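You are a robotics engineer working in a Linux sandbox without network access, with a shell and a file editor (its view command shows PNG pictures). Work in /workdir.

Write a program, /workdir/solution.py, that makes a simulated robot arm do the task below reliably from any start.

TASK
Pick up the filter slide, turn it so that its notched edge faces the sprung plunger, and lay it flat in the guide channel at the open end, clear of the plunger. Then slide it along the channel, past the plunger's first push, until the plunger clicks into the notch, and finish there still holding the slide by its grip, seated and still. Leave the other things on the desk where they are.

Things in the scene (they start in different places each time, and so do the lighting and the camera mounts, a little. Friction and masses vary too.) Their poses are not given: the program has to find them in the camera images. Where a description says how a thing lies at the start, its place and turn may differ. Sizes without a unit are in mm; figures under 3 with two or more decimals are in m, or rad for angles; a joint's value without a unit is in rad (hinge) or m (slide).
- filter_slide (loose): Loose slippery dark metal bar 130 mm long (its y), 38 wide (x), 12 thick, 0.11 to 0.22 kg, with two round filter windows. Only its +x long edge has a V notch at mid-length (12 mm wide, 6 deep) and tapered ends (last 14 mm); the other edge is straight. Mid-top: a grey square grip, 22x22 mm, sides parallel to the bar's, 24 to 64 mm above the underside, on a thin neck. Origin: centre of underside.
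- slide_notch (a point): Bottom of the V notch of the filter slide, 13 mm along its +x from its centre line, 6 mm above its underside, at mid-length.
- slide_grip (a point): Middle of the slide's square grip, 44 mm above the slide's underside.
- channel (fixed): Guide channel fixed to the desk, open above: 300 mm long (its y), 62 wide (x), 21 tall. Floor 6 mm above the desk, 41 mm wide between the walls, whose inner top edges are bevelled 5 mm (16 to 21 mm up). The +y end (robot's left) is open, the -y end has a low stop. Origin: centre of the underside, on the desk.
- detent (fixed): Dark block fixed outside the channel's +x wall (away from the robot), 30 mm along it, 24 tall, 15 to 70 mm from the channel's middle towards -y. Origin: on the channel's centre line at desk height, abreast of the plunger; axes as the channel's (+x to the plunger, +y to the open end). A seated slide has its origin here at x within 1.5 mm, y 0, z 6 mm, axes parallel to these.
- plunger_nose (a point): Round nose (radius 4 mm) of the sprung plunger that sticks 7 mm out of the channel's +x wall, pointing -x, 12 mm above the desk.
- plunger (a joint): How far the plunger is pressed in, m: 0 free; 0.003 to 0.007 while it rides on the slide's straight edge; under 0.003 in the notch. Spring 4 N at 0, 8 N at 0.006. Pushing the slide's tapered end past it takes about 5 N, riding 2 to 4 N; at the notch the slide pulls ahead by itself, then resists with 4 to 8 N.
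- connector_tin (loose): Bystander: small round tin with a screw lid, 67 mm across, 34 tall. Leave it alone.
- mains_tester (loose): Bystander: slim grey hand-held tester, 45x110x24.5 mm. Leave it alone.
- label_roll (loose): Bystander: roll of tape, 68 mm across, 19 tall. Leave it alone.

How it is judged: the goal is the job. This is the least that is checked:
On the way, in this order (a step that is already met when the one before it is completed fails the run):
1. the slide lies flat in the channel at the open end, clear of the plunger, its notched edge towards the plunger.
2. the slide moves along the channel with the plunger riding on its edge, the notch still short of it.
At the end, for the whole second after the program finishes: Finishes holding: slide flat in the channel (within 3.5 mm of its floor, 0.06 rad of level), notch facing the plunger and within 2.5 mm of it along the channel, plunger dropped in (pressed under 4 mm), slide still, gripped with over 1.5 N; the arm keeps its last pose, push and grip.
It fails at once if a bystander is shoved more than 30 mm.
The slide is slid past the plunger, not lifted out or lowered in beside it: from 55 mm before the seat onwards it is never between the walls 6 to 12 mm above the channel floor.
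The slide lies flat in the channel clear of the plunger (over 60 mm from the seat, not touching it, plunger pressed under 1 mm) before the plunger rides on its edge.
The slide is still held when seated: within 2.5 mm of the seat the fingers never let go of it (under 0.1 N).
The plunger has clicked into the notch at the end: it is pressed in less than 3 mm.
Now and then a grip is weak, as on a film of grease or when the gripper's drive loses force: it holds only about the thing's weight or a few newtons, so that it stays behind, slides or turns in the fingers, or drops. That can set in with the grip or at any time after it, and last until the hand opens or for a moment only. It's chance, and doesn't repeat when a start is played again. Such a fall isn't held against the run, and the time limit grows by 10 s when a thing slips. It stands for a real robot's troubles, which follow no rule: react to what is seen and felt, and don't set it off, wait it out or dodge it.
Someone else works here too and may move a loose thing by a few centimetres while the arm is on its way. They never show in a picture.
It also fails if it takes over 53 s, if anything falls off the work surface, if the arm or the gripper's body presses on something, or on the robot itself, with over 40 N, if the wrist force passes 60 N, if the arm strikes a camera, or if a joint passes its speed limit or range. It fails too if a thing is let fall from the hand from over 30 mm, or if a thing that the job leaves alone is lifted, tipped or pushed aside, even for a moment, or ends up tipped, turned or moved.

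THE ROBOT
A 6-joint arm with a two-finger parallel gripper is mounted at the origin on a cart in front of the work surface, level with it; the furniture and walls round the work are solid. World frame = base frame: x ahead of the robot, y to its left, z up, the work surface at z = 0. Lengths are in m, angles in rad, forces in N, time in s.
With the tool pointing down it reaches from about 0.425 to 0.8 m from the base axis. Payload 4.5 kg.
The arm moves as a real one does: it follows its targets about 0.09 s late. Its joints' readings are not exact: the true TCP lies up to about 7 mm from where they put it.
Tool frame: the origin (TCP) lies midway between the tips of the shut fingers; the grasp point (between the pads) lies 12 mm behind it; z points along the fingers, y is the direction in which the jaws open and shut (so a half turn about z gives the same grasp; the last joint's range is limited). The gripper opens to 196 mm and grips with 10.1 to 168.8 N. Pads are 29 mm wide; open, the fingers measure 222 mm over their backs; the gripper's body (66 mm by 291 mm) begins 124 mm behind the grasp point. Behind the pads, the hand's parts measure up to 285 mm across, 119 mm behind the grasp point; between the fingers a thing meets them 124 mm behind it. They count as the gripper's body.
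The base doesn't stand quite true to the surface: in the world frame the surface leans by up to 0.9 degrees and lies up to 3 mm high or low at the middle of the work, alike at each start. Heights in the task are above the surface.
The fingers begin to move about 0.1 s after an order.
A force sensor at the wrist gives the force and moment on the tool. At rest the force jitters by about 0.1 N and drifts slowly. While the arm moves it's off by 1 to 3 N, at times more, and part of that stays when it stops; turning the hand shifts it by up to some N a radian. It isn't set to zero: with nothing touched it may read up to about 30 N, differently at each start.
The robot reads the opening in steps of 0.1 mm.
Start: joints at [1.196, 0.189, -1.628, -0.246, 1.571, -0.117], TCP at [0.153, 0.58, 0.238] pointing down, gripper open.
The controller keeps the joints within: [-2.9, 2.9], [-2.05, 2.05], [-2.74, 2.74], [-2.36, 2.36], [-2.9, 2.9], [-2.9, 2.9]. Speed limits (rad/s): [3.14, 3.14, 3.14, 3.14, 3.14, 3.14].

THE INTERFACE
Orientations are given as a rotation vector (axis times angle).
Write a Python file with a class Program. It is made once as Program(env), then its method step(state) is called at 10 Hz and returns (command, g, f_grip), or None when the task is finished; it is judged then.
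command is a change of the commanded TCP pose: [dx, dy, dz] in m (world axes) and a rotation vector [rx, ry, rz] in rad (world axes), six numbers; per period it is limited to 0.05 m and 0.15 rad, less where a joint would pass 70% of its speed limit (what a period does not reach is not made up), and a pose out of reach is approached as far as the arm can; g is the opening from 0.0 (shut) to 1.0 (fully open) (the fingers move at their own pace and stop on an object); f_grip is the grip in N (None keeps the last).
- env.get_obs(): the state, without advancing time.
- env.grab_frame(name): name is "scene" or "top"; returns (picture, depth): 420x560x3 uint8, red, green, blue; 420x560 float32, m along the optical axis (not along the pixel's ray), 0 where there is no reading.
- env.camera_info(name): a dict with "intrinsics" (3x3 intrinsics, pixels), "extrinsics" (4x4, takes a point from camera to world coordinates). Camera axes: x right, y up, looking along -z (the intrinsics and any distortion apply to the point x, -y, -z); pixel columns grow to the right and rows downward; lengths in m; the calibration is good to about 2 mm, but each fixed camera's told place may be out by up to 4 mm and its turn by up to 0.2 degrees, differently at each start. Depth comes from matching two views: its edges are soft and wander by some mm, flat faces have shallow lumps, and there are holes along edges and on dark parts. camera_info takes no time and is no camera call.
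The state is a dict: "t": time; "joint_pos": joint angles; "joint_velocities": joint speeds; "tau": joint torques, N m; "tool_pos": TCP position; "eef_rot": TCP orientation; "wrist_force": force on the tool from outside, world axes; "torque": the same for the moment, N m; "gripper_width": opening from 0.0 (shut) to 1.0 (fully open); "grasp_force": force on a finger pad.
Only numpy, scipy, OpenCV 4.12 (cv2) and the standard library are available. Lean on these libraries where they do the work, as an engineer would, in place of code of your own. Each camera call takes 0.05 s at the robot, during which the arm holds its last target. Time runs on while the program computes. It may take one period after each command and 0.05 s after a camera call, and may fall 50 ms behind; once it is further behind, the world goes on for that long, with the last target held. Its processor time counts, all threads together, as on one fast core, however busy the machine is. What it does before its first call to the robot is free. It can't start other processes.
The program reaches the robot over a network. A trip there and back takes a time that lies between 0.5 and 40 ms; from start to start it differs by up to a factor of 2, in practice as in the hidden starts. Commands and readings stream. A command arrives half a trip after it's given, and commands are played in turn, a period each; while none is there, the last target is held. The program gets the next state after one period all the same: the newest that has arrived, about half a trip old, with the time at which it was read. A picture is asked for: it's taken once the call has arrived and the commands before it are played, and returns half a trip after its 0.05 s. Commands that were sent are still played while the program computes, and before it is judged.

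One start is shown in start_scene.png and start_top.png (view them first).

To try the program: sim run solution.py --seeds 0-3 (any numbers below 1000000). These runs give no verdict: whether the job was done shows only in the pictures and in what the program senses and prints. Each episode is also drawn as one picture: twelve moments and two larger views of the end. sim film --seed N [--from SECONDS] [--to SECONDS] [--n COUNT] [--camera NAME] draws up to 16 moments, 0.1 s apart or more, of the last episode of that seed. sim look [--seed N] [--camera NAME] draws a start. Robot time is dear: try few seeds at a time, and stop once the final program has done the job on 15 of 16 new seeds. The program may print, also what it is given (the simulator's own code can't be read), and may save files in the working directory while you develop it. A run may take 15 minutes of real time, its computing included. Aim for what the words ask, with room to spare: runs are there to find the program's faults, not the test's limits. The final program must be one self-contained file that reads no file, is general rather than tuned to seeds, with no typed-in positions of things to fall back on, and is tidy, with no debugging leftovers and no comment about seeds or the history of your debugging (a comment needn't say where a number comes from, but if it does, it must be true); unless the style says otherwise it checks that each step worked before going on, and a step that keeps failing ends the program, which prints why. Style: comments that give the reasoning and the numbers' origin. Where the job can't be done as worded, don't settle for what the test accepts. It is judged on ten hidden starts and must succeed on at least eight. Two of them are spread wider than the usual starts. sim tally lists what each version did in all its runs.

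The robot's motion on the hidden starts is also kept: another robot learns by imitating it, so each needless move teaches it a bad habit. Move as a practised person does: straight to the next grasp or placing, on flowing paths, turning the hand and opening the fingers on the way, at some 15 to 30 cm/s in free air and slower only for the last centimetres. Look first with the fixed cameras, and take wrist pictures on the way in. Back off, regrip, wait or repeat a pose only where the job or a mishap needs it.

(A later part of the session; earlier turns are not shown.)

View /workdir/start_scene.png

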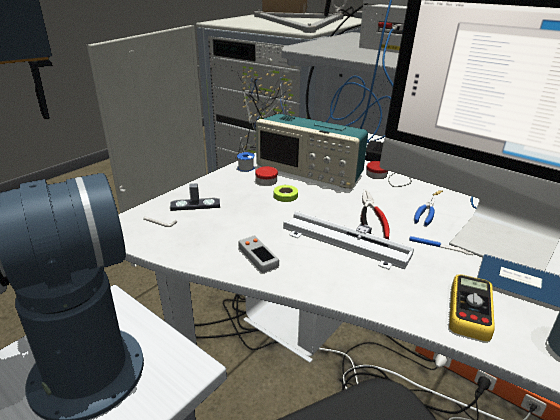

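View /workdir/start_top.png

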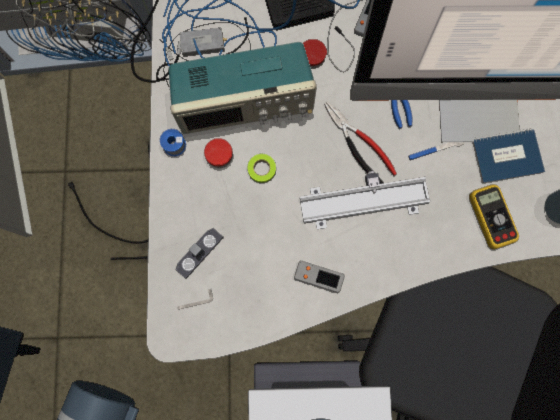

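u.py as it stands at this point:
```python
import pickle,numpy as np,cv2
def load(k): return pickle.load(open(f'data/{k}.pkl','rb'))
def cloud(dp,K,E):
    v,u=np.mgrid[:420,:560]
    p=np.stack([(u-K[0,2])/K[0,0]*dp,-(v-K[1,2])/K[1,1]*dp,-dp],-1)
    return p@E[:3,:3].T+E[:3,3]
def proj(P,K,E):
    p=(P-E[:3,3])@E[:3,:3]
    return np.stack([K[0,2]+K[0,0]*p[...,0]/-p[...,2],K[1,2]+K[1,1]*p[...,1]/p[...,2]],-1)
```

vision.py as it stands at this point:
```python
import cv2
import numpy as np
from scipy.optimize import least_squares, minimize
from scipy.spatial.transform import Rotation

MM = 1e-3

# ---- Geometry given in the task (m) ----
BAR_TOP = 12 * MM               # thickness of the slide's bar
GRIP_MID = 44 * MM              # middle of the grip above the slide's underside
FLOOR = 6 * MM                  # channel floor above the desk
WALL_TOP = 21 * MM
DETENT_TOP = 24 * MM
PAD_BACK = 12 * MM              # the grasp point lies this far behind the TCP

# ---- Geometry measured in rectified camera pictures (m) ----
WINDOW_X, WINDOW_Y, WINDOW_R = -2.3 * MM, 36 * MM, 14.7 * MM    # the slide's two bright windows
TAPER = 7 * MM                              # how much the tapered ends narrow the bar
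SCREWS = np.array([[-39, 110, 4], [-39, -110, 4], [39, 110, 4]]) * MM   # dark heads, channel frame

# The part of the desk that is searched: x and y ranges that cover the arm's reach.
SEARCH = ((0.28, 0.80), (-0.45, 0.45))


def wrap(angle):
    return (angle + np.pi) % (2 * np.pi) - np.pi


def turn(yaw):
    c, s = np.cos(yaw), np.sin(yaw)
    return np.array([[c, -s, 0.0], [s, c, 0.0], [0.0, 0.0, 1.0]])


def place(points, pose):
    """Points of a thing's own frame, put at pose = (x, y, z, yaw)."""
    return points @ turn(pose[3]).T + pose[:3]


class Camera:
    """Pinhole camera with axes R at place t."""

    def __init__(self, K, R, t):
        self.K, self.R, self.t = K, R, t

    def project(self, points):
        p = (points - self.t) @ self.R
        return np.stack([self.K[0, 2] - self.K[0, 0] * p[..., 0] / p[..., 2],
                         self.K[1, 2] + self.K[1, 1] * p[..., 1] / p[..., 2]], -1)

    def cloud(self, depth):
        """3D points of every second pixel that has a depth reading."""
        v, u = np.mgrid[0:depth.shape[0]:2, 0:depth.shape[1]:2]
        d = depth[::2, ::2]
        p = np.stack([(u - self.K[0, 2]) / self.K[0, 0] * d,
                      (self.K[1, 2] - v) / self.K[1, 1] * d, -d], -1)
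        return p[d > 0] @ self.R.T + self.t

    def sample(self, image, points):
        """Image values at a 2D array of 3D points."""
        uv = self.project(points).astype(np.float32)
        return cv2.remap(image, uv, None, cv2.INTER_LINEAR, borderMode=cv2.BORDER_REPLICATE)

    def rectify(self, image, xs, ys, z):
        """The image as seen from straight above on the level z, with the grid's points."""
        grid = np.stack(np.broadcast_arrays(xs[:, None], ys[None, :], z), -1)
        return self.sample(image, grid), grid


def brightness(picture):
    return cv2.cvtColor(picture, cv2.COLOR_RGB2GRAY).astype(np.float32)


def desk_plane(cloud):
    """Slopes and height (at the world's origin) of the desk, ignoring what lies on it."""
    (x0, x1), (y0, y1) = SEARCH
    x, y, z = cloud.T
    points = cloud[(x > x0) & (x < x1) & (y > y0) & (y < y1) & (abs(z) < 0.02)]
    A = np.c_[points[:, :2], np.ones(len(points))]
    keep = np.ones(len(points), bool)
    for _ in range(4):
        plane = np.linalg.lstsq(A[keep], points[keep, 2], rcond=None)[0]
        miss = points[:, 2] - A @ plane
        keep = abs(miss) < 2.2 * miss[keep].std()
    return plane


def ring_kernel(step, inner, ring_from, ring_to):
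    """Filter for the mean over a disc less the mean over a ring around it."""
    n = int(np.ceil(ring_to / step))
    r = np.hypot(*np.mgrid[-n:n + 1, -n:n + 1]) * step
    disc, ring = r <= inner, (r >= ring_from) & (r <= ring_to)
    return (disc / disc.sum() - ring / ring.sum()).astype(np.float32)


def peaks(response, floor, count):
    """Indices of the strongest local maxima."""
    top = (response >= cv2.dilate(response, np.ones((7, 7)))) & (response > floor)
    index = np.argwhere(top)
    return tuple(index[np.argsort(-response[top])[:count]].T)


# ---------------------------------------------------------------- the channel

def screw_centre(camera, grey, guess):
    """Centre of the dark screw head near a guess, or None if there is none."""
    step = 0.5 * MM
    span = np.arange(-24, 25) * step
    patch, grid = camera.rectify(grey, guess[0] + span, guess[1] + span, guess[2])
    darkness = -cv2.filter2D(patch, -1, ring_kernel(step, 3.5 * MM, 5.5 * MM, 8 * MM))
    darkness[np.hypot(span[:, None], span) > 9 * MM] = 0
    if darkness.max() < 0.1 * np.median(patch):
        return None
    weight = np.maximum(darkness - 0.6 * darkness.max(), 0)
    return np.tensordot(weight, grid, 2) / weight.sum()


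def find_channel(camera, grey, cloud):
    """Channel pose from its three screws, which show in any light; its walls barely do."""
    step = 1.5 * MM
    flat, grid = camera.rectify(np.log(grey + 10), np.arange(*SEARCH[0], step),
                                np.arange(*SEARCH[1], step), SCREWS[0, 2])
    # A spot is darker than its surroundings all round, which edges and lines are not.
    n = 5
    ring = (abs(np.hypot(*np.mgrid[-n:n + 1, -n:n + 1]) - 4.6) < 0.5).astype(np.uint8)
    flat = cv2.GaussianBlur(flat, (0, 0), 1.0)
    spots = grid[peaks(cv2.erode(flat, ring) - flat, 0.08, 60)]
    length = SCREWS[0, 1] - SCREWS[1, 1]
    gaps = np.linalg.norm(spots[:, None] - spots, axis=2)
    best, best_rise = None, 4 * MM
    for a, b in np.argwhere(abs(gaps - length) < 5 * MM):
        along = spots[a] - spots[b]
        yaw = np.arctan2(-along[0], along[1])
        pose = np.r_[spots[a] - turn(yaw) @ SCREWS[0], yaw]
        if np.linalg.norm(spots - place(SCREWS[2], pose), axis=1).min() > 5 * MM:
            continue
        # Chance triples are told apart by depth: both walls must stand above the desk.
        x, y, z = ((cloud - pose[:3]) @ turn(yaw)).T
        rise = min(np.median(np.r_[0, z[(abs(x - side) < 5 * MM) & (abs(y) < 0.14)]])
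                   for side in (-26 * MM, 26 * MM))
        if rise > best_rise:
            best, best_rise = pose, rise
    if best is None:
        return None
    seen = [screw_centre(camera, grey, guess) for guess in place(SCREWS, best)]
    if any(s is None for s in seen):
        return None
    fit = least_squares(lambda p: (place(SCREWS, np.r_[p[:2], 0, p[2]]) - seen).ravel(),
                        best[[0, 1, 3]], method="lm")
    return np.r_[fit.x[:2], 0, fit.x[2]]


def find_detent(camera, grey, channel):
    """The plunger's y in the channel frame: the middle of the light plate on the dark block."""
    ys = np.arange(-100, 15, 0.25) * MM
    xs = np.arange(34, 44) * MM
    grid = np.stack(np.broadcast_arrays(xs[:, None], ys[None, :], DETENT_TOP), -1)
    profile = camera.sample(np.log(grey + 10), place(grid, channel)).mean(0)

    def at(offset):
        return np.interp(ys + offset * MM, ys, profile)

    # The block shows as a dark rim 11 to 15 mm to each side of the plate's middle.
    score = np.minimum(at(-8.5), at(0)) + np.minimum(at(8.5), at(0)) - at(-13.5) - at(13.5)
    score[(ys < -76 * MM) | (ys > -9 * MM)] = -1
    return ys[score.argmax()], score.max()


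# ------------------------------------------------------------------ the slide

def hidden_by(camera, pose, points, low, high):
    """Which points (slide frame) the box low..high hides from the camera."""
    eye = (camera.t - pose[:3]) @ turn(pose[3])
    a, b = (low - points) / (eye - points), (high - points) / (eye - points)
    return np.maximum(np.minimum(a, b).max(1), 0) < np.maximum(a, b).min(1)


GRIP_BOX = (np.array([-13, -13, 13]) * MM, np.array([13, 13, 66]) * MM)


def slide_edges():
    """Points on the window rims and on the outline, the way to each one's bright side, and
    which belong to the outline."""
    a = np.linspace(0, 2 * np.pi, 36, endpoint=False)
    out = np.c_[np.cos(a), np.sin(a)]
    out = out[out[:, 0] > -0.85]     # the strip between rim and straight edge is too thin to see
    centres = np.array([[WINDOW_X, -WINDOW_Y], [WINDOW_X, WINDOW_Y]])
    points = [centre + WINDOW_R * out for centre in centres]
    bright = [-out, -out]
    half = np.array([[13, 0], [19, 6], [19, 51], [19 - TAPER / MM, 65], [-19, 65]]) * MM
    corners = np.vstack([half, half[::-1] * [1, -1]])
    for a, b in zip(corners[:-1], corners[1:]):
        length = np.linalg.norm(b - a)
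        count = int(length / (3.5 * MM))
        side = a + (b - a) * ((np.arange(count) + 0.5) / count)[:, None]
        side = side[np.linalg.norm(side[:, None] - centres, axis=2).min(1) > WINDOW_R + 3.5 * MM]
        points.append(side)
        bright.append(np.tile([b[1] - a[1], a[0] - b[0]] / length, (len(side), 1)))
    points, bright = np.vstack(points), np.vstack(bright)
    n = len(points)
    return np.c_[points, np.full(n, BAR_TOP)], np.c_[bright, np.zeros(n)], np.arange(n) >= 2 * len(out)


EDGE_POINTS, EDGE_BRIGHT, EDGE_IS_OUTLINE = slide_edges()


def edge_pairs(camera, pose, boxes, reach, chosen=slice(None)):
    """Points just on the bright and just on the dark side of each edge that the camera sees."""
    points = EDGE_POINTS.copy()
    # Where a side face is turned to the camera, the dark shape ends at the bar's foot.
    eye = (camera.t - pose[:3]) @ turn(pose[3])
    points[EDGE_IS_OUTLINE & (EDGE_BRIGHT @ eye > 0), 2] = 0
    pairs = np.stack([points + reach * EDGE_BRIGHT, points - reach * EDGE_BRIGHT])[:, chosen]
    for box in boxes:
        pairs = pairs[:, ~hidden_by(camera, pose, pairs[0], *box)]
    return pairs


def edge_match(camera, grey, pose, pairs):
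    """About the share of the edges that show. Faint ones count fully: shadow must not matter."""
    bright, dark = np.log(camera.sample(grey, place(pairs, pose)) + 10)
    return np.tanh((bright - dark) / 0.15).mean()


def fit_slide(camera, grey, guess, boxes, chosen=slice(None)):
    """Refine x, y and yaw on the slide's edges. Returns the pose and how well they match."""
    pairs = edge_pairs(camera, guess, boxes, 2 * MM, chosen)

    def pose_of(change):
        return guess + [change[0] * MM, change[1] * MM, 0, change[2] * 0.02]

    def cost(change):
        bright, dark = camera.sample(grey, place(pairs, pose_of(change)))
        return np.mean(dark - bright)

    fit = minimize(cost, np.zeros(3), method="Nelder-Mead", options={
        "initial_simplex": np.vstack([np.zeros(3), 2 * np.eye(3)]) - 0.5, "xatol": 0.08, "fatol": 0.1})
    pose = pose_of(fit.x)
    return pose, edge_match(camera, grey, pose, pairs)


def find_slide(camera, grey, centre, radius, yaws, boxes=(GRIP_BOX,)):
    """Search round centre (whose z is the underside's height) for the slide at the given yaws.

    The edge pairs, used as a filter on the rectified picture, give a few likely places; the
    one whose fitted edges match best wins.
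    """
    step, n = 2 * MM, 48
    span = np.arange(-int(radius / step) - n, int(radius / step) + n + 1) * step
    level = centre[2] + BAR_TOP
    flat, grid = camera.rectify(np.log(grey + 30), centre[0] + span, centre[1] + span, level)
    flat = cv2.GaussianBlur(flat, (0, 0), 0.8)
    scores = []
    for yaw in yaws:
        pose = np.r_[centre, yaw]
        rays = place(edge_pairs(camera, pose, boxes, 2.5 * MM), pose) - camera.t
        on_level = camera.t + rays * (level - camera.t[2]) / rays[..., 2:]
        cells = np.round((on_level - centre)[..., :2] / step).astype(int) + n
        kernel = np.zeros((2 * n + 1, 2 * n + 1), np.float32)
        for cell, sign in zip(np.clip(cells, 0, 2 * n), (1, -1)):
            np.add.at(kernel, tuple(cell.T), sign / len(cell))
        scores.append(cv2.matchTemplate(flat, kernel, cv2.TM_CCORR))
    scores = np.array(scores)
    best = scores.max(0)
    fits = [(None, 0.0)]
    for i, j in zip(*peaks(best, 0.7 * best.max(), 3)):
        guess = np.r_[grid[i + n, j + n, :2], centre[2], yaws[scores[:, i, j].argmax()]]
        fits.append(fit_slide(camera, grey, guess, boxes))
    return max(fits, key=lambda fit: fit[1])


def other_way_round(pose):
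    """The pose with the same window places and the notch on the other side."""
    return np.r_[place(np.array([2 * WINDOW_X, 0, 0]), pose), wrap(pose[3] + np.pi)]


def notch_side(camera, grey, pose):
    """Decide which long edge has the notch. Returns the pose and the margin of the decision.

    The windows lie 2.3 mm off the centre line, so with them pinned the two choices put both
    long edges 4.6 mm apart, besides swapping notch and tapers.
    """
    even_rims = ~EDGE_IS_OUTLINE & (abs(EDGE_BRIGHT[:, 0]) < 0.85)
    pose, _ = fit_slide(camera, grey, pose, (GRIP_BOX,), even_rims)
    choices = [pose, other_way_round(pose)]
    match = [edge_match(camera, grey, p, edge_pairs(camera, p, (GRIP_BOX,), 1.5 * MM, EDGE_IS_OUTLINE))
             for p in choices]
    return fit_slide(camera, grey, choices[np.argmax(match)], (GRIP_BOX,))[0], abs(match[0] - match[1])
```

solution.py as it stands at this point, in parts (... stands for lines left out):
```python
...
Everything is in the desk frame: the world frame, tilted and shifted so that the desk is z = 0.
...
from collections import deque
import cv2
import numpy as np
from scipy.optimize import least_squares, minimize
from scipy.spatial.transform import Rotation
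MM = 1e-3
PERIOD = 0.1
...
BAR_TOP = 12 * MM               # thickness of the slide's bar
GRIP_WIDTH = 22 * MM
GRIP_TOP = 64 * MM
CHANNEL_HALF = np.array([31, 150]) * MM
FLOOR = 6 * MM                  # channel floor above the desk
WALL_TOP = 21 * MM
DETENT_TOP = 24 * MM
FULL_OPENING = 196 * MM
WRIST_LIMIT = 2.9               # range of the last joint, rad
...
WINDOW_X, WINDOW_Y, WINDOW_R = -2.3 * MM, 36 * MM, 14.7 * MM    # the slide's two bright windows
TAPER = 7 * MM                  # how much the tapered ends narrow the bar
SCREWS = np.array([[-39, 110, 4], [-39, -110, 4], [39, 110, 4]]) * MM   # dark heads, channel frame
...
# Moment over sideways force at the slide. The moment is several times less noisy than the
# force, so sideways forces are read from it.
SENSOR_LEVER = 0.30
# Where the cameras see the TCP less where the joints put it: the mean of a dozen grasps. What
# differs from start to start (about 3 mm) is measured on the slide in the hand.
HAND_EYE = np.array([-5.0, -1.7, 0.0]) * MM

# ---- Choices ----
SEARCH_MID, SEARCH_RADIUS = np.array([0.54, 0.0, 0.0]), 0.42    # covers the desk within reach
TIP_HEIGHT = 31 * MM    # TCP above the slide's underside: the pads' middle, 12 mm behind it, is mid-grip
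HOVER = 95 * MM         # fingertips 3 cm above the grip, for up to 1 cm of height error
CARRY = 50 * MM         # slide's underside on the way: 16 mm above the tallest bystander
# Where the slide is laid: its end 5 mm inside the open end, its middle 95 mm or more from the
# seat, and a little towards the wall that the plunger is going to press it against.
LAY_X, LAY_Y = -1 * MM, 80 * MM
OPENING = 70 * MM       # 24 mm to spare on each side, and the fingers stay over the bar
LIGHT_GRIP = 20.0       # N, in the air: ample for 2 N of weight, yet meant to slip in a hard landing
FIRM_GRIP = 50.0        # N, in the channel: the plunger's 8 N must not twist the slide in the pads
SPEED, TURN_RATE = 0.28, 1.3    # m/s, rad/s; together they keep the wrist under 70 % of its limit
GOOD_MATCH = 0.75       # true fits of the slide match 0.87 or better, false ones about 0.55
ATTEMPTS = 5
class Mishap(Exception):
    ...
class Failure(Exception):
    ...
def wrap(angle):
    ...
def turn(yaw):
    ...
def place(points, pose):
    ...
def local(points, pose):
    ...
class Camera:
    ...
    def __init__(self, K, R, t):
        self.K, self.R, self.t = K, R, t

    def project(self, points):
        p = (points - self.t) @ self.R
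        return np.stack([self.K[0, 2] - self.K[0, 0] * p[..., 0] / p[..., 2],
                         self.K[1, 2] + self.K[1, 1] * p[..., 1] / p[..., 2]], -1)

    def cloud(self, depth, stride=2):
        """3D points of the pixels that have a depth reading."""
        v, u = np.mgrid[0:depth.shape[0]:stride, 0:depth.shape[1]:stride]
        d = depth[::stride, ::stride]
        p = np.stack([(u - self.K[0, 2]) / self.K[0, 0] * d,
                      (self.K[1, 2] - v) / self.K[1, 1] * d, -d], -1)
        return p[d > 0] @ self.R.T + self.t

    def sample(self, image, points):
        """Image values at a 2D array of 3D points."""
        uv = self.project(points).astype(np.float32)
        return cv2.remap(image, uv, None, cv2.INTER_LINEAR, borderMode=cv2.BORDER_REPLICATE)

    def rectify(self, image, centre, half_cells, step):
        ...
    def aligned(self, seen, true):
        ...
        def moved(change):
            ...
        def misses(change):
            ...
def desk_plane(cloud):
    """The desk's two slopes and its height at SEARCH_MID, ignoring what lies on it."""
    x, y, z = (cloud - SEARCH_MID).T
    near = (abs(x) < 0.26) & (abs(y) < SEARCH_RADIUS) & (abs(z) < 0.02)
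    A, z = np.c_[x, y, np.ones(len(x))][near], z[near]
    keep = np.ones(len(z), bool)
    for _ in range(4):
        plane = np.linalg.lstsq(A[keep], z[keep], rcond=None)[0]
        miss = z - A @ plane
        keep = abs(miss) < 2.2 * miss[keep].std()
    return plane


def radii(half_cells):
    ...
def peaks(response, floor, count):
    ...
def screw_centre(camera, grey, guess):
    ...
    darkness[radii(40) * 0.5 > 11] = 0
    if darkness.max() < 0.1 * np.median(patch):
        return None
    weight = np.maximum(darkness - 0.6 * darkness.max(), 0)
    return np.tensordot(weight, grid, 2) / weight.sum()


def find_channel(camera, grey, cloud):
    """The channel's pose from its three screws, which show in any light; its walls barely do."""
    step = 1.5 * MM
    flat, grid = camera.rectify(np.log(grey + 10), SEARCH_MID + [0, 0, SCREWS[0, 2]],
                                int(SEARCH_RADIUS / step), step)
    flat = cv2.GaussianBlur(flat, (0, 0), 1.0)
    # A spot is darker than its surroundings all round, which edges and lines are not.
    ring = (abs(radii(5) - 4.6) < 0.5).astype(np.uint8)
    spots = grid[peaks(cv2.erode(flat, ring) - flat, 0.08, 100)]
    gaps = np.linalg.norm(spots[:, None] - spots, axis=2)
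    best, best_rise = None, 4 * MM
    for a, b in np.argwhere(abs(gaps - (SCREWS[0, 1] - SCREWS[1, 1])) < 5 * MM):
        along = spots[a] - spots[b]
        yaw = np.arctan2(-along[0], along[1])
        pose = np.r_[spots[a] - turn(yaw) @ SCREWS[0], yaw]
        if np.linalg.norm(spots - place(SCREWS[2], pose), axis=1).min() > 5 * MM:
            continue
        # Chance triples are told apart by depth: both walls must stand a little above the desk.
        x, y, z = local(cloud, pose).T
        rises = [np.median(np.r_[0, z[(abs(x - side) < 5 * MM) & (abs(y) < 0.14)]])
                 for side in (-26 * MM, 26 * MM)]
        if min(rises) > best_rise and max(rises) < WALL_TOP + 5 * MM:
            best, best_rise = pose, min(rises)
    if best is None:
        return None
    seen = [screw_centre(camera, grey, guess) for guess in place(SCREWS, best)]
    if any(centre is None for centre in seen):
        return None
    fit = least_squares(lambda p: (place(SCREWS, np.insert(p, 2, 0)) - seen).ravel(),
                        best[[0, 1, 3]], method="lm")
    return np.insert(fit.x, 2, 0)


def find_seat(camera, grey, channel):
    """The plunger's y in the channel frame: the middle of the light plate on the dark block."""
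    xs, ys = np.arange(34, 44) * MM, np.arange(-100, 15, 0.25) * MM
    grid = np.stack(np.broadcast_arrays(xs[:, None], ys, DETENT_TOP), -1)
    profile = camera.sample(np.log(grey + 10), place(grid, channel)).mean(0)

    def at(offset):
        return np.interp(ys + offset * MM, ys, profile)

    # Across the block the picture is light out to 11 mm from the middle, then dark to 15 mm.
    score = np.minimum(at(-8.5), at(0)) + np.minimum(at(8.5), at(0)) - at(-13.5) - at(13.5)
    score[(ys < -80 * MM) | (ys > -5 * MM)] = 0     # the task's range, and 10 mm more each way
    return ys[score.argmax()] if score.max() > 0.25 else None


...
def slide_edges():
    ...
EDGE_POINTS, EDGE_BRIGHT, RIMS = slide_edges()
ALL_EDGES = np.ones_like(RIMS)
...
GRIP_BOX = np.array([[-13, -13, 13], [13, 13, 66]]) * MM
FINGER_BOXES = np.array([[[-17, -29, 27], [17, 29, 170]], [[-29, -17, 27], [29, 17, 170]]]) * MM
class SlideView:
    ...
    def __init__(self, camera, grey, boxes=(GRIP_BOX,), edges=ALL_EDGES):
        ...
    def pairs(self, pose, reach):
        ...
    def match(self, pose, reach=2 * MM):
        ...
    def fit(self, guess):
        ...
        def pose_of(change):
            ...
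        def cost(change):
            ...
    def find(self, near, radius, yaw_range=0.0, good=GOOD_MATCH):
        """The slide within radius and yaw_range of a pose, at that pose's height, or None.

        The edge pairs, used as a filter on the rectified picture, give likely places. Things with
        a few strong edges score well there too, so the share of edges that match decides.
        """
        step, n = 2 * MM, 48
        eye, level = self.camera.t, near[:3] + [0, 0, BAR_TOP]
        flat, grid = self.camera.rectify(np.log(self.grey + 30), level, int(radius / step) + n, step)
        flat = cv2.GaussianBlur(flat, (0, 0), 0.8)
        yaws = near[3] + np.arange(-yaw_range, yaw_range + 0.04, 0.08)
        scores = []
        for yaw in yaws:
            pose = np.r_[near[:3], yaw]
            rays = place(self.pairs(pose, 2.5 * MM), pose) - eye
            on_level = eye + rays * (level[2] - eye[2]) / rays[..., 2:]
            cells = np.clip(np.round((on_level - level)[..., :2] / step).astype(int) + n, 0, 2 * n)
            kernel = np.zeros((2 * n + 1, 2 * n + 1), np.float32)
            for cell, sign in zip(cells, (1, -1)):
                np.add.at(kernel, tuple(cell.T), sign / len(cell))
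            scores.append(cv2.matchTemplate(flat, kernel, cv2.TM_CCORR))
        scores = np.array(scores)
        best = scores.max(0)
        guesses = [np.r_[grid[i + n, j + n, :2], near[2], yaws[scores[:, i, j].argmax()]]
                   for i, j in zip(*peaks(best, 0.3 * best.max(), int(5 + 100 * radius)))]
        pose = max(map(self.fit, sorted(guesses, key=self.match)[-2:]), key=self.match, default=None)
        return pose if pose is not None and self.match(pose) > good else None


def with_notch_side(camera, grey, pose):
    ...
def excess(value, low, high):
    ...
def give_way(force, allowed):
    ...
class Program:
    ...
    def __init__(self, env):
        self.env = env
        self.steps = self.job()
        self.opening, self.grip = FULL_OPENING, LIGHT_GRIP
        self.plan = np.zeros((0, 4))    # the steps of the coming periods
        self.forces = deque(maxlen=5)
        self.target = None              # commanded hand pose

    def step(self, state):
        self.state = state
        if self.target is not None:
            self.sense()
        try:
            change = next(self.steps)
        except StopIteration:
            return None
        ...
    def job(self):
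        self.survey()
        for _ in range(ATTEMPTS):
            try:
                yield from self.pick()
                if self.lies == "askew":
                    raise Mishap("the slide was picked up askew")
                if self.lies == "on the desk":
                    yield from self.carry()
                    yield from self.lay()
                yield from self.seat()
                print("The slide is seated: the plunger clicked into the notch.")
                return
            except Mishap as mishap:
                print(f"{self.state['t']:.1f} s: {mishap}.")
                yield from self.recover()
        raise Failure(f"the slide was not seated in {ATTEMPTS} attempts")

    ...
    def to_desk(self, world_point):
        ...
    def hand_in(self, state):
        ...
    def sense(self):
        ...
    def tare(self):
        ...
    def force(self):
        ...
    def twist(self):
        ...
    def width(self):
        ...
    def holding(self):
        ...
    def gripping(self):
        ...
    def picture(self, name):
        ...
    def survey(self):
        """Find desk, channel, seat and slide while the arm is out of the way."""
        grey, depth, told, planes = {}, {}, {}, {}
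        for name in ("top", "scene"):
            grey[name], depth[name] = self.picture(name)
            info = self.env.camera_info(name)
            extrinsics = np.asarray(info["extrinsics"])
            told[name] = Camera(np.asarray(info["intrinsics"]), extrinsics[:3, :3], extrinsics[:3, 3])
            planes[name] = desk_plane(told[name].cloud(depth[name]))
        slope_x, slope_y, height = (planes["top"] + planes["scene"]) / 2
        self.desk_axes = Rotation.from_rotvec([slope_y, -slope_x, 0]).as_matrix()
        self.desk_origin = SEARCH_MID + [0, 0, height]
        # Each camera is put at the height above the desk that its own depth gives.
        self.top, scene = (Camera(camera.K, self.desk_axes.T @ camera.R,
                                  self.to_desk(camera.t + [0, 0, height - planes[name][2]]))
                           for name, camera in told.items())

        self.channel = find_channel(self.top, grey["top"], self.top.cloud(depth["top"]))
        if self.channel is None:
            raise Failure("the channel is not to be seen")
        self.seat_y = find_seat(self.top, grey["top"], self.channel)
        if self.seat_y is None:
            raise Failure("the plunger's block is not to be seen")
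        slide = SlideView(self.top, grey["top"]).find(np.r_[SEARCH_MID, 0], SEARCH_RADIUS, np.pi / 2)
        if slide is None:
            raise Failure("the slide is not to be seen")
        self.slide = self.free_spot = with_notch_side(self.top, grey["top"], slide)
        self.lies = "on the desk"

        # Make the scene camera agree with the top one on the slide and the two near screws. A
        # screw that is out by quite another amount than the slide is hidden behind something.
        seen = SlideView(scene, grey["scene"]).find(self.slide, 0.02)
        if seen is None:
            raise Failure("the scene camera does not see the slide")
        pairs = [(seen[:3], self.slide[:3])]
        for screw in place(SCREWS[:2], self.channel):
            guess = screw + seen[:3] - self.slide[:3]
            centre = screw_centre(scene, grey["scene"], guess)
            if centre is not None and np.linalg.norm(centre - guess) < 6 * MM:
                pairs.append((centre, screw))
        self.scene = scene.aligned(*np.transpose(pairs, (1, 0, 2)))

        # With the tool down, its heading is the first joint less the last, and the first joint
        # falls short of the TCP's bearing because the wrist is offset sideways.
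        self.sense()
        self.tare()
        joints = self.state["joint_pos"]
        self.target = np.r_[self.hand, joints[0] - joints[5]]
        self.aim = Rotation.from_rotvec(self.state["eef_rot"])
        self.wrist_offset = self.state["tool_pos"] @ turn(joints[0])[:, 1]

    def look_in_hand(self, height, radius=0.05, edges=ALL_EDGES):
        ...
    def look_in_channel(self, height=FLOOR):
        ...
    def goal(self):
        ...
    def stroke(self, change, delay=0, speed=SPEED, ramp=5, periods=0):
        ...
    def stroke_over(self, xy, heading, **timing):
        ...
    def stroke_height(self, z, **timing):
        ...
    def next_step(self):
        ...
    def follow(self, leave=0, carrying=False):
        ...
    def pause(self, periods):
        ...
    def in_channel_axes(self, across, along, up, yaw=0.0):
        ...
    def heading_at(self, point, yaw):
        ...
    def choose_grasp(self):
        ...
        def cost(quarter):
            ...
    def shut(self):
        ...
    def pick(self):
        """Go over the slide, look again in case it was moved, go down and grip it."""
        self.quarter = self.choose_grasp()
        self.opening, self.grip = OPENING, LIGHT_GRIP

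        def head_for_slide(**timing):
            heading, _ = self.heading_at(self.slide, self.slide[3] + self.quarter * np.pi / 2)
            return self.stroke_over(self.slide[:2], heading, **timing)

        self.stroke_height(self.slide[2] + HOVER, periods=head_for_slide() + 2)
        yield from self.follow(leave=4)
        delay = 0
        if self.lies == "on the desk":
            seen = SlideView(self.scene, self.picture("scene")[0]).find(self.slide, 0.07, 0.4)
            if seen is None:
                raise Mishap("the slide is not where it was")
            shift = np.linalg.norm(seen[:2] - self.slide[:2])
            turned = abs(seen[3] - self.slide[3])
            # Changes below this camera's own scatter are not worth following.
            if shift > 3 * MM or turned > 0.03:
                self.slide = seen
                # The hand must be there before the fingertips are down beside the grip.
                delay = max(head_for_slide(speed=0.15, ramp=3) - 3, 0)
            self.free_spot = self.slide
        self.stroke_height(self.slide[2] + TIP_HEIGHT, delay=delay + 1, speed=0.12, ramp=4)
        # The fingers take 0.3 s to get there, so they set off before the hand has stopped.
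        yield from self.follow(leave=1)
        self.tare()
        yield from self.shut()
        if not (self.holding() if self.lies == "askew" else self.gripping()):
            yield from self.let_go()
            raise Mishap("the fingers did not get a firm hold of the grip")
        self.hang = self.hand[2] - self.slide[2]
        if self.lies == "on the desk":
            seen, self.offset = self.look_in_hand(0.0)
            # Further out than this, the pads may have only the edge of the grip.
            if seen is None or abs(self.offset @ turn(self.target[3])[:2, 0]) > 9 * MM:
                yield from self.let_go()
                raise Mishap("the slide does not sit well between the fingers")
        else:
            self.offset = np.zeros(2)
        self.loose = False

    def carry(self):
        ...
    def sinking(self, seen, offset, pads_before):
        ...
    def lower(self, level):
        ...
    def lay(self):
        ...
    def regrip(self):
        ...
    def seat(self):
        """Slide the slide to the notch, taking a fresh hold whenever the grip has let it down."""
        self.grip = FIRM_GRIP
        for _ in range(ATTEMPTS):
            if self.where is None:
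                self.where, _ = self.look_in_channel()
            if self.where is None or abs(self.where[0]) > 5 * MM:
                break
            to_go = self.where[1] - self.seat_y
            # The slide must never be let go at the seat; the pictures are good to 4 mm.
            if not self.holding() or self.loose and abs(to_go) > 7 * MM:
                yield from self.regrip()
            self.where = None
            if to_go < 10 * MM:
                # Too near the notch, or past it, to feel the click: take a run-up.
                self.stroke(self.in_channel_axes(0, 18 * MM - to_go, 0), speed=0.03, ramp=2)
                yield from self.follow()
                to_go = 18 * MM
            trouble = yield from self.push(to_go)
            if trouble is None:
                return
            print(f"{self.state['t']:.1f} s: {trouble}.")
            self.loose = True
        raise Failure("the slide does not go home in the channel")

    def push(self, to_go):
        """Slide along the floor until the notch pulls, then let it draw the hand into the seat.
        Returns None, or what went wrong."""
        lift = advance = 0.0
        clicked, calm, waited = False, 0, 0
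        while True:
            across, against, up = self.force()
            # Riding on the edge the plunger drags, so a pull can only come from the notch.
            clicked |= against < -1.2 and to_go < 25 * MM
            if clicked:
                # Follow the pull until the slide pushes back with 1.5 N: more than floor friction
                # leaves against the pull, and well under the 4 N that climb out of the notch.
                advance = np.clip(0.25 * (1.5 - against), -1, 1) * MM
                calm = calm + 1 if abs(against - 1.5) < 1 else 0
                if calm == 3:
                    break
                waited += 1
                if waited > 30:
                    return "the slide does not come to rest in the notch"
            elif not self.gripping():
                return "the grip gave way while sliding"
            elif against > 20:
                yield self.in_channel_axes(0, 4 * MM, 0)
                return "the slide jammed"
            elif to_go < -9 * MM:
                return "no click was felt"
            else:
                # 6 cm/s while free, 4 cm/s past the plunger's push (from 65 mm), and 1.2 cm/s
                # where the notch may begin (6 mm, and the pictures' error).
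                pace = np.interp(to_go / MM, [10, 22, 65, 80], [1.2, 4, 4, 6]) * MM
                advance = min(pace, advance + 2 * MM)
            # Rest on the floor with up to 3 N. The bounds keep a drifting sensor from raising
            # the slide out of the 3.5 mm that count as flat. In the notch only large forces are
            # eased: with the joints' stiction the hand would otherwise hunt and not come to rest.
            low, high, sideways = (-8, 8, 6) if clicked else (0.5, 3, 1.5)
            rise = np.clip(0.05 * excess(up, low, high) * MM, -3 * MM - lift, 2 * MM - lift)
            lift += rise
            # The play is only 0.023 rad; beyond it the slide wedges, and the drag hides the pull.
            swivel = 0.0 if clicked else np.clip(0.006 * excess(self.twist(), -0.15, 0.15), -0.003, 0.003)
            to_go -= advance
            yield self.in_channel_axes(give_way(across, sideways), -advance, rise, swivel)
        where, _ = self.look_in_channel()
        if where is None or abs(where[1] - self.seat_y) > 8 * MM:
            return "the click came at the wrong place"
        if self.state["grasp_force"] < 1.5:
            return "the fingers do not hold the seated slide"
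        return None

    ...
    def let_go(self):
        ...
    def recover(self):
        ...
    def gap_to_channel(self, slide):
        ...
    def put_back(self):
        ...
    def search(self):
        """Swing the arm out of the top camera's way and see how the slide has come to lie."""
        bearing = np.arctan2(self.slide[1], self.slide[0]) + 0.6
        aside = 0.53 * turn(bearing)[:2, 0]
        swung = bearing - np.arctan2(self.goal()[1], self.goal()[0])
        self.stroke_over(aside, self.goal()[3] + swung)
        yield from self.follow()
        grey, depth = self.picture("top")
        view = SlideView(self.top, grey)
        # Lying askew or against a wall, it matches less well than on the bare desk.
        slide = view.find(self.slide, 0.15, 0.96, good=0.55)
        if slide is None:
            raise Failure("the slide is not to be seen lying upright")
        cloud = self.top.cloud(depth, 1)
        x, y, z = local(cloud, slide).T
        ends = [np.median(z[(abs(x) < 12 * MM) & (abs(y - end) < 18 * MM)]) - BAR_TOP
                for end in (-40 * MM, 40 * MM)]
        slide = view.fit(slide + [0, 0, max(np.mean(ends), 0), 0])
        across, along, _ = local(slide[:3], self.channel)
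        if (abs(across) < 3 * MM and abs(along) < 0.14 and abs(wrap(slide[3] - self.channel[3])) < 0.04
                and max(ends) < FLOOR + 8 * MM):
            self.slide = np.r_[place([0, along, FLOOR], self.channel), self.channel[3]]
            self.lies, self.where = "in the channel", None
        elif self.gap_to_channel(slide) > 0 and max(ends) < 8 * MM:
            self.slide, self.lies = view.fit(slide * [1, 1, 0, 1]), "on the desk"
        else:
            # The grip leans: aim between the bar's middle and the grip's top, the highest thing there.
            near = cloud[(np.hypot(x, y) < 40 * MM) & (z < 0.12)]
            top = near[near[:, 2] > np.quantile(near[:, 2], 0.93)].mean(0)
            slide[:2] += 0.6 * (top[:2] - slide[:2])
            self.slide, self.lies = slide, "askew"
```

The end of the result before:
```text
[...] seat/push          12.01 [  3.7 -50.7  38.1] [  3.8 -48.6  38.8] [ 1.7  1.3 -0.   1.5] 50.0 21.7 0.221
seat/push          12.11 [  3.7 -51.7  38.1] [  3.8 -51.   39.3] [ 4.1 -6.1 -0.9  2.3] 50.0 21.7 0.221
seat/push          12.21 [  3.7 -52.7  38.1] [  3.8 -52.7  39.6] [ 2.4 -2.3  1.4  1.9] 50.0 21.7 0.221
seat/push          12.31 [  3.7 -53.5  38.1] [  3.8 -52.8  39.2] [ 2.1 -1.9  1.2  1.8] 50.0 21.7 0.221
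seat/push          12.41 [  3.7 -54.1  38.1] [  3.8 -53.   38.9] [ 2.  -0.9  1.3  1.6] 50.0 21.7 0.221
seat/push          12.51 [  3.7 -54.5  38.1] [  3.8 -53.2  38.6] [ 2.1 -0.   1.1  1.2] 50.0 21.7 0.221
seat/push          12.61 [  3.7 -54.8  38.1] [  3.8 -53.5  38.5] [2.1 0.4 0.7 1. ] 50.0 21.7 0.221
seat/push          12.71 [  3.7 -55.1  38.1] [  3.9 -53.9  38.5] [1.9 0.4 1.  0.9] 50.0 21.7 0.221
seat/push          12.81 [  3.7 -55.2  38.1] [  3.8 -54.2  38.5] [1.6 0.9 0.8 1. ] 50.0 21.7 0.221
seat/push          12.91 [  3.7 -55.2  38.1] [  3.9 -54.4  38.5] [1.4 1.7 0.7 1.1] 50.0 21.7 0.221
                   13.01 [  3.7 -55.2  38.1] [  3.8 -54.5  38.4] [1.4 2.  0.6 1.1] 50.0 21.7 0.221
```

```bash
cd /workdir; python3 - <<'E'
s=open('solution.py').read()
def R(a,b,n=1):
    global s
    assert s.count(a)==n,(a,s.count(a))
    s=s.replace(a,b)
R("pushes back with 1.5 N","pushes back with 1.8 N");R("(1.5 - against)","(1.8 - against)");R("against - 1.5) < 1 ","against - 1.8) < 0.9 ")
R("against < -1.2","against < -0.6")
R("beyond it the slide wedges, and the drag hides the pull.","beyond it the slide would wedge, and drag hide the pull.")
a=s.index("    def cloud(self");b=s.index("    def sample(self")
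s=s[:a]+'''    def cloud(self, depth):
        """The 3D point of each pixel; NaN where there is no depth reading."""
        v, u = np.indices(depth.shape)
        d = np.where(depth > 0, depth, np.nan)
        p = np.stack([(u - self.K[0, 2]) / self.K[0, 0] * d,
                      (self.K[1, 2] - v) / self.K[1, 1] * d, -d], -1)
        return p @ self.R.T + self.t

'''+s[b:]
R("x, y, z = (cloud - SEARCH_MID).T","x, y, z = (cloud[::2, ::2].reshape(-1, 3) - SEARCH_MID).T")
R("cloud = self.top.cloud(depth, 1)","cloud = self.top.cloud(depth)[depth > 0]")
a=s.index("def find_channel");b=s.index("def find_seat")
s=s[:a]+'''def find_channel(camera, grey, depth):
    """The channel's pose from its screws, which show in any light; its walls barely do.

    Any two dark spots at the right distance suggest a pose, so one screw may be hidden. Depth
    tells which is right: two walls must stand above the desk on either side.
    """
    step = 1.5 * MM
    flat, grid = camera.rectify(np.log(grey + 10), SEARCH_MID + [0, 0, SCREWS[0, 2]],
                                int(SEARCH_RADIUS / step), step)
    flat = cv2.GaussianBlur(flat, (0, 0), 1.0)
    # A spot is darker than its surroundings all round, which edges and lines are not.
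    ring = (abs(radii(5) - 4.6) < 0.5).astype(np.uint8)
    spots = grid[peaks(cv2.erode(flat, ring) - flat, 0.08, 80)]
    gaps = np.linalg.norm(spots[:, None] - spots, axis=2)

    heights = np.nan_to_num(camera.cloud(depth)[..., 2]).astype(np.float32)
    # Lines along the desk, a wall, the floor, the other wall and the desk again.
    lines = np.stack(np.broadcast_arrays(np.array([-55, -26, 0, 26, 55])[:, None], np.arange(-140, 141, 7),
                                         np.array([0, 18, 6, 18, 0])[:, None]), -1) * MM
    best, best_score = None, 0.0
    for i, j in ((0, 1), (0, 2), (1, 2)):
        model = SCREWS[j] - SCREWS[i]
        for a, b in np.argwhere(abs(gaps - np.linalg.norm(model)) < 4 * MM):
            seen = spots[b] - spots[a]
            yaw = wrap(np.arctan2(seen[1], seen[0]) - np.arctan2(model[1], model[0]))
            if abs(yaw) > np.pi / 2:    # the open end is to the robot's left
                continue
            pose = np.r_[spots[a] - turn(yaw) @ SCREWS[i], yaw]
            z = camera.sample(heights, place(lines, pose))
            rise = np.quantile(z[[1, 3]] - z[[0, 4]], 0.3, axis=1).min()
            trough = np.median(z[[1, 3]] - z[2], axis=1).min()
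            if rise < 4 * MM or trough < 0 or np.median(z[[1, 3]]) > WALL_TOP + 5 * MM:
                continue
            found = np.linalg.norm(spots[:, None] - place(SCREWS, pose), axis=2).min(0) < 5 * MM
            score = rise + trough + 5 * MM * found.sum()
            if score > best_score:
                best, best_score, screws = pose, score, SCREWS[found]
    if best is None:
        return None
    seen = [screw_centre(camera, grey, guess) for guess in place(screws, best)]
    if any(centre is None for centre in seen):
        return None
    fit = least_squares(lambda p: (place(screws, np.insert(p, 2, 0)) - seen).ravel(),
                        best[[0, 1, 3]], method="lm")
    return np.insert(fit.x, 2, 0)


'''+s[b:]
R('self.top.cloud(depth["top"]))','depth["top"])')
R("return ys[score.argmax()] if","return ys[score.argmax()] + SEAT_SHIFT if")
R('''"""The plunger's y in the channel frame: the middle of the light plate on the dark block."""''','''"""The seat's y in the channel frame, from the light plate on the plunger's dark block."""''')
R('''
# ---- Choices''','''# Where the scene camera sees the seated slide less where the top one sees the plunger's block,
# along the channel: the mean of some twenty seatings, which scatter by 1 mm.
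SEAT_SHIFT = -2.7 * MM

# ---- Choices''')
R('''        return pose if pose is not None and self.match(pose) > good else None
''','''        if pose is None:
            return None
        # Against something dark part of the outline is lost; clear windows are then proof enough.
        windows = SlideView(self.camera, self.grey, self.boxes, RIMS)
        return pose if self.match(pose) > good or windows.match(pose) > 0.93 else None
''')
a=s.index("        # Make the scene camera agree");b=s.index("        # With the tool down")
s=s[:a]+'''        # Make the scene camera agree with the top one on the slide and the two near screws. A
        # screw that is out by quite another amount than the slide is hidden behind something.
        seen = SlideView(scene, grey["scene"]).find(self.slide, 0.02)
        pairs = [] if seen is None else [(seen[:3], self.slide[:3])]
        for screw in place(SCREWS[:2], self.channel):
            guess = screw if seen is None else screw + seen[:3] - self.slide[:3]
            centre = screw_centre(scene, grey["scene"], guess)
            if centre is not None and (seen is None or np.linalg.norm(centre - guess) < 6 * MM):
                pairs.append((centre, screw))
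        if not pairs:
            raise Failure("the scene camera sees neither slide nor channel")
        self.scene = scene.aligned(*np.transpose(pairs, (1, 0, 2)))

'''+s[b:]
R('''            if seen is None:
                raise Mishap("the slide is not where it was")
''','''            if seen is None:
                if not self.searched:
                    raise Mishap("the slide is not where it was")
                seen = self.slide       # hidden from this camera, but the top one has just seen it
''')
R('''        if self.lies == "on the desk":
            seen, self.offset = self.look_in_hand(0.0)
            # Further out than this, the pads may have only the edge of the grip.
            if seen is None or abs(self.offset @ turn(self.target[3])[:2, 0]) > 9 * MM:
                yield from self.let_go()
                raise Mishap("the slide does not sit well between the fingers")
        else:
            self.offset = np.zeros(2)
        self.loose = False
''','''        offset = self.look_in_hand(0.0)[1] if self.lies == "on the desk" else None
        self.offset = np.zeros(2) if offset is None else offset
        # Further out than this, the pads may have only the edge of the grip.
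        if abs(self.offset @ turn(self.target[3])[:2, 0]) > 9 * MM:
            yield from self.let_go()
            raise Mishap("the slide does not sit well between the fingers")
        self.loose = False
''')
R('''        grey, depth = self.picture("top")
        view''','''        grey, depth = self.picture("top")
        self.searched = True
        view''')
R('''        self.target = None              # commanded hand pose
''','''        self.target = None              # commanded hand pose
        self.slide = None               # its pose when last seen lying somewhere
        self.lies = "on the desk"       # or "in the channel", or "askew"
        self.searched = False           # whether the top camera had to look for it again
        self.quarter = 0                # quarter turns from the slide's axes to the hand's
        self.hang = TIP_HEIGHT          # held slide's underside below the TCP
        self.offset = np.zeros(2)       # held slide's middle less the TCP, as the camera sees it
        self.loose = False              # whether it has slipped, so that a fresh hold is due
        self.where = None               # its place in the channel's frame, if just seen there
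''')
R('''        self.lies = "on the desk"

        # Make''','''
        # Make''')
R('''            to_go = self.where[1] - self.seat_y
''','''            self.slide = np.r_[place(self.where, self.channel), self.channel[3]]
            to_go = self.where[1] - self.seat_y
''')
R("the pictures are good to 4 mm","the pictures are good to 3 mm")
open('solution.py','w').write(s)
E
cat > tv5.py <<'E'
from u import load
import solution as S,numpy as np,time,cv2
class Env:
    def __init__(s,d):s.d=d
    def grab_frame(s,n):return s.d[n][0]
    def camera_info(s,n):return s.d[n+'_i']
for k in range(24):
    d=load(k);p=S.Program(Env(d));p.state=d['st'];t=time.process_time();p.survey();t=time.process_time()-t
    o=[]
    g0,dp=p.picture('top')
    for sc in S.place(S.SCREWS,p.channel):
        g=g0.copy();cv2.circle(g,tuple(int(x) for x in p.top.project(sc).round()),6,40,-1)
        c=S.find_channel(p.top,g,dp);o.append(None if c is None else ((c-p.channel)*1e3).round(1)[[0,1,3]].tolist())
    # no slide in the picture: must find nothing
    g=g0.copy();cv2.circle(g,tuple(int(x) for x in p.top.project(p.slide[:3]).round()),36,170,-1)
    f=S.SlideView(p.top,g).find(np.r_[S.SEARCH_MID,0],.42,np.pi/2)
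    print(k,p.channel.round(3),p.slide.round(3),round(t,2),o,f)
E
OMP_NUM_THREADS=1 python3 tv5.py
```

```text
0 [ 0.507 -0.074  0.     0.042] [0.555 0.285 0.    2.779] 0.4 [[0.1, 0.1, -0.6], [-0.4, -0.2, -3.4], [-0.0, 0.2, 1.1]] None
1 [ 0.559 -0.13   0.    -0.244] [0.548 0.305 0.    3.209] 0.28 [[-0.0, 0.1, 0.0], [-0.4, -0.2, -2.8], [0.1, 0.2, 0.3]] None
2 [ 0.548 -0.079  0.     0.221] [0.529 0.28  0.    1.831] 0.29 [[0.0, 0.0, -0.4], [0.1, 0.1, 1.1], [-0.1, -0.0, 0.3]] None
3 [ 0.519 -0.184  0.    -0.204] [0.426 0.139 0.    0.491] 0.29 [[0.1, 0.1, -0.6], [0.3, -0.2, 3.3], [-0.0, 0.0, 0.2]] None
4 [ 0.572 -0.114  0.    -0.213] [ 0.562  0.335  0.    -1.356] 0.3 [[0.0, 0.1, -0.3], [0.4, -0.1, 3.4], [-0.0, -0.1, -0.1]] None
5 [ 0.566 -0.093  0.    -0.109] [0.552 0.163 0.    4.172] 0.32 [[-0.1, 0.2, 0.2], [-0.2, -0.4, -0.4], [0.2, 0.2, -0.0]] None
6 [ 0.552 -0.126  0.    -0.06 ] [0.468 0.164 0.    2.222] 0.3 [[0.1, 0.3, -1.2], [0.3, -0.4, 3.5], [-0.0, 0.2, 0.9]] None
7 [ 0.577 -0.129  0.     0.136] [0.572 0.121 0.    1.26 ] 0.29 [[0.2, -0.1, -1.1], [-0.4, -0.0, -3.7], [-0.2, 0.1, 1.7]] None
8 [ 0.538 -0.082  0.     0.142] [0.467 0.222 0.    3.229] 0.29 [[0.0, 0.1, -0.8], [0.2, -0.1, 1.8], [-0.1, 0.0, 0.7]] None
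9 [ 0.488 -0.118  0.    -0.135] [0.53  0.224 0.    1.746] 0.31 [[0.1, -0.1, -0.4], [0.2, 0.2, 1.3], [-0.1, -0.1, 0.2]] None
10 [ 0.485 -0.198  0.    -0.177] [0.515 0.245 0.    4.399] 0.28 [[0.1, -0.0, -1.0], [0.1, -0.0, 0.9], [-0.1, 0.0, 1.0]] None
11 [ 0.529 -0.191  0.    -0.121] [0.64  0.185 0.    3.967] 0.27 [[0.0, 0.2, -0.6], [-0.3, -0.3, -1.5], [0.1, 0.2, 0.9]] None
12 [ 0.503 -0.199  0.    -0.236] [0.615 0.148 0.    4.068] 0.27 [[0.1, 0.3, -1.5], [0.1, -0.6, 2.7], [0.1, 0.3, 1.5]] None
13 [ 0.447 -0.057  0.    -0.166] [0.599 0.196 0.    2.15 ] 0.27 [[0.1, -0.1, -0.4], [-0.2, 0.1, -2.2], [-0.0, 0.1, 0.8]] None
14 [ 0.568 -0.119  0.     0.182] [ 0.416  0.119  0.    -1.453] 0.28 [[0.0, 0.3, -1.3], [0.7, -0.2, 6.3], [-0.1, 0.0, 0.6]] None
15 [ 0.566 -0.137  0.    -0.07 ] [0.48  0.259 0.    4.122] 0.29 [[0.1, -0.0, -0.4], [-0.3, -0.0, -2.6], [-0.0, 0.1, 0.8]] None
16 [ 0.561 -0.09   0.    -0.228] [ 0.496  0.28   0.    -0.236] 0.28 [[0.1, 0.0, -0.6], [0.7, 0.0, 5.9], [-0.2, -0.2, -0.1]] None
17 [ 0.433 -0.016  0.    -0.075] [0.485 0.228 0.    2.485] 0.29 [[0.0, 0.2, -0.7], [-0.1, -0.4, -0.2], [0.1, 0.2, 0.8]] None
18 [ 0.505 -0.065  0.    -0.208] [ 0.523  0.198  0.    -1.449] 0.27 [[0.0, -0.1, -0.0], [-0.1, 0.1, -1.1], [-0.0, 0.0, 0.2]] None
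19 [ 0.552 -0.036  0.    -0.218] [0.455 0.31  0.    4.451] 0.29 [[0.1, 0.2, -1.5], [0.5, -0.4, 5.6], [-0.1, 0.1, 1.0]] None
20 [ 0.507 -0.179  0.     0.017] [0.616 0.117 0.    0.855] 0.29 [[-0.2, -0.1, 2.4], [-1.4, -0.2, -11.4], [0.3, 0.3, -1.2]] None
21 [ 0.568 -0.102  0.    -0.208] [ 0.464  0.302  0.    -0.93 ] 0.28 [[0.1, 0.2, -0.7], [0.3, -0.3, 3.5], [0.0, 0.1, 0.3]] None
22 [ 0.441 -0.212  0.     0.073] [0.534 0.243 0.    2.779] 0.29 [[-0.0, 0.2, -0.4], [0.1, -0.3, 1.0], [0.1, 0.2, 0.3]] None
23 [ 0.563 -0.108  0.    -0.196] [ 0.556  0.284  0.    -0.355] 0.28 [[0.2, -0.2, -1.1], [-0.2, 0.3, -2.1], [-0.2, 0.0, 1.6]] None
```

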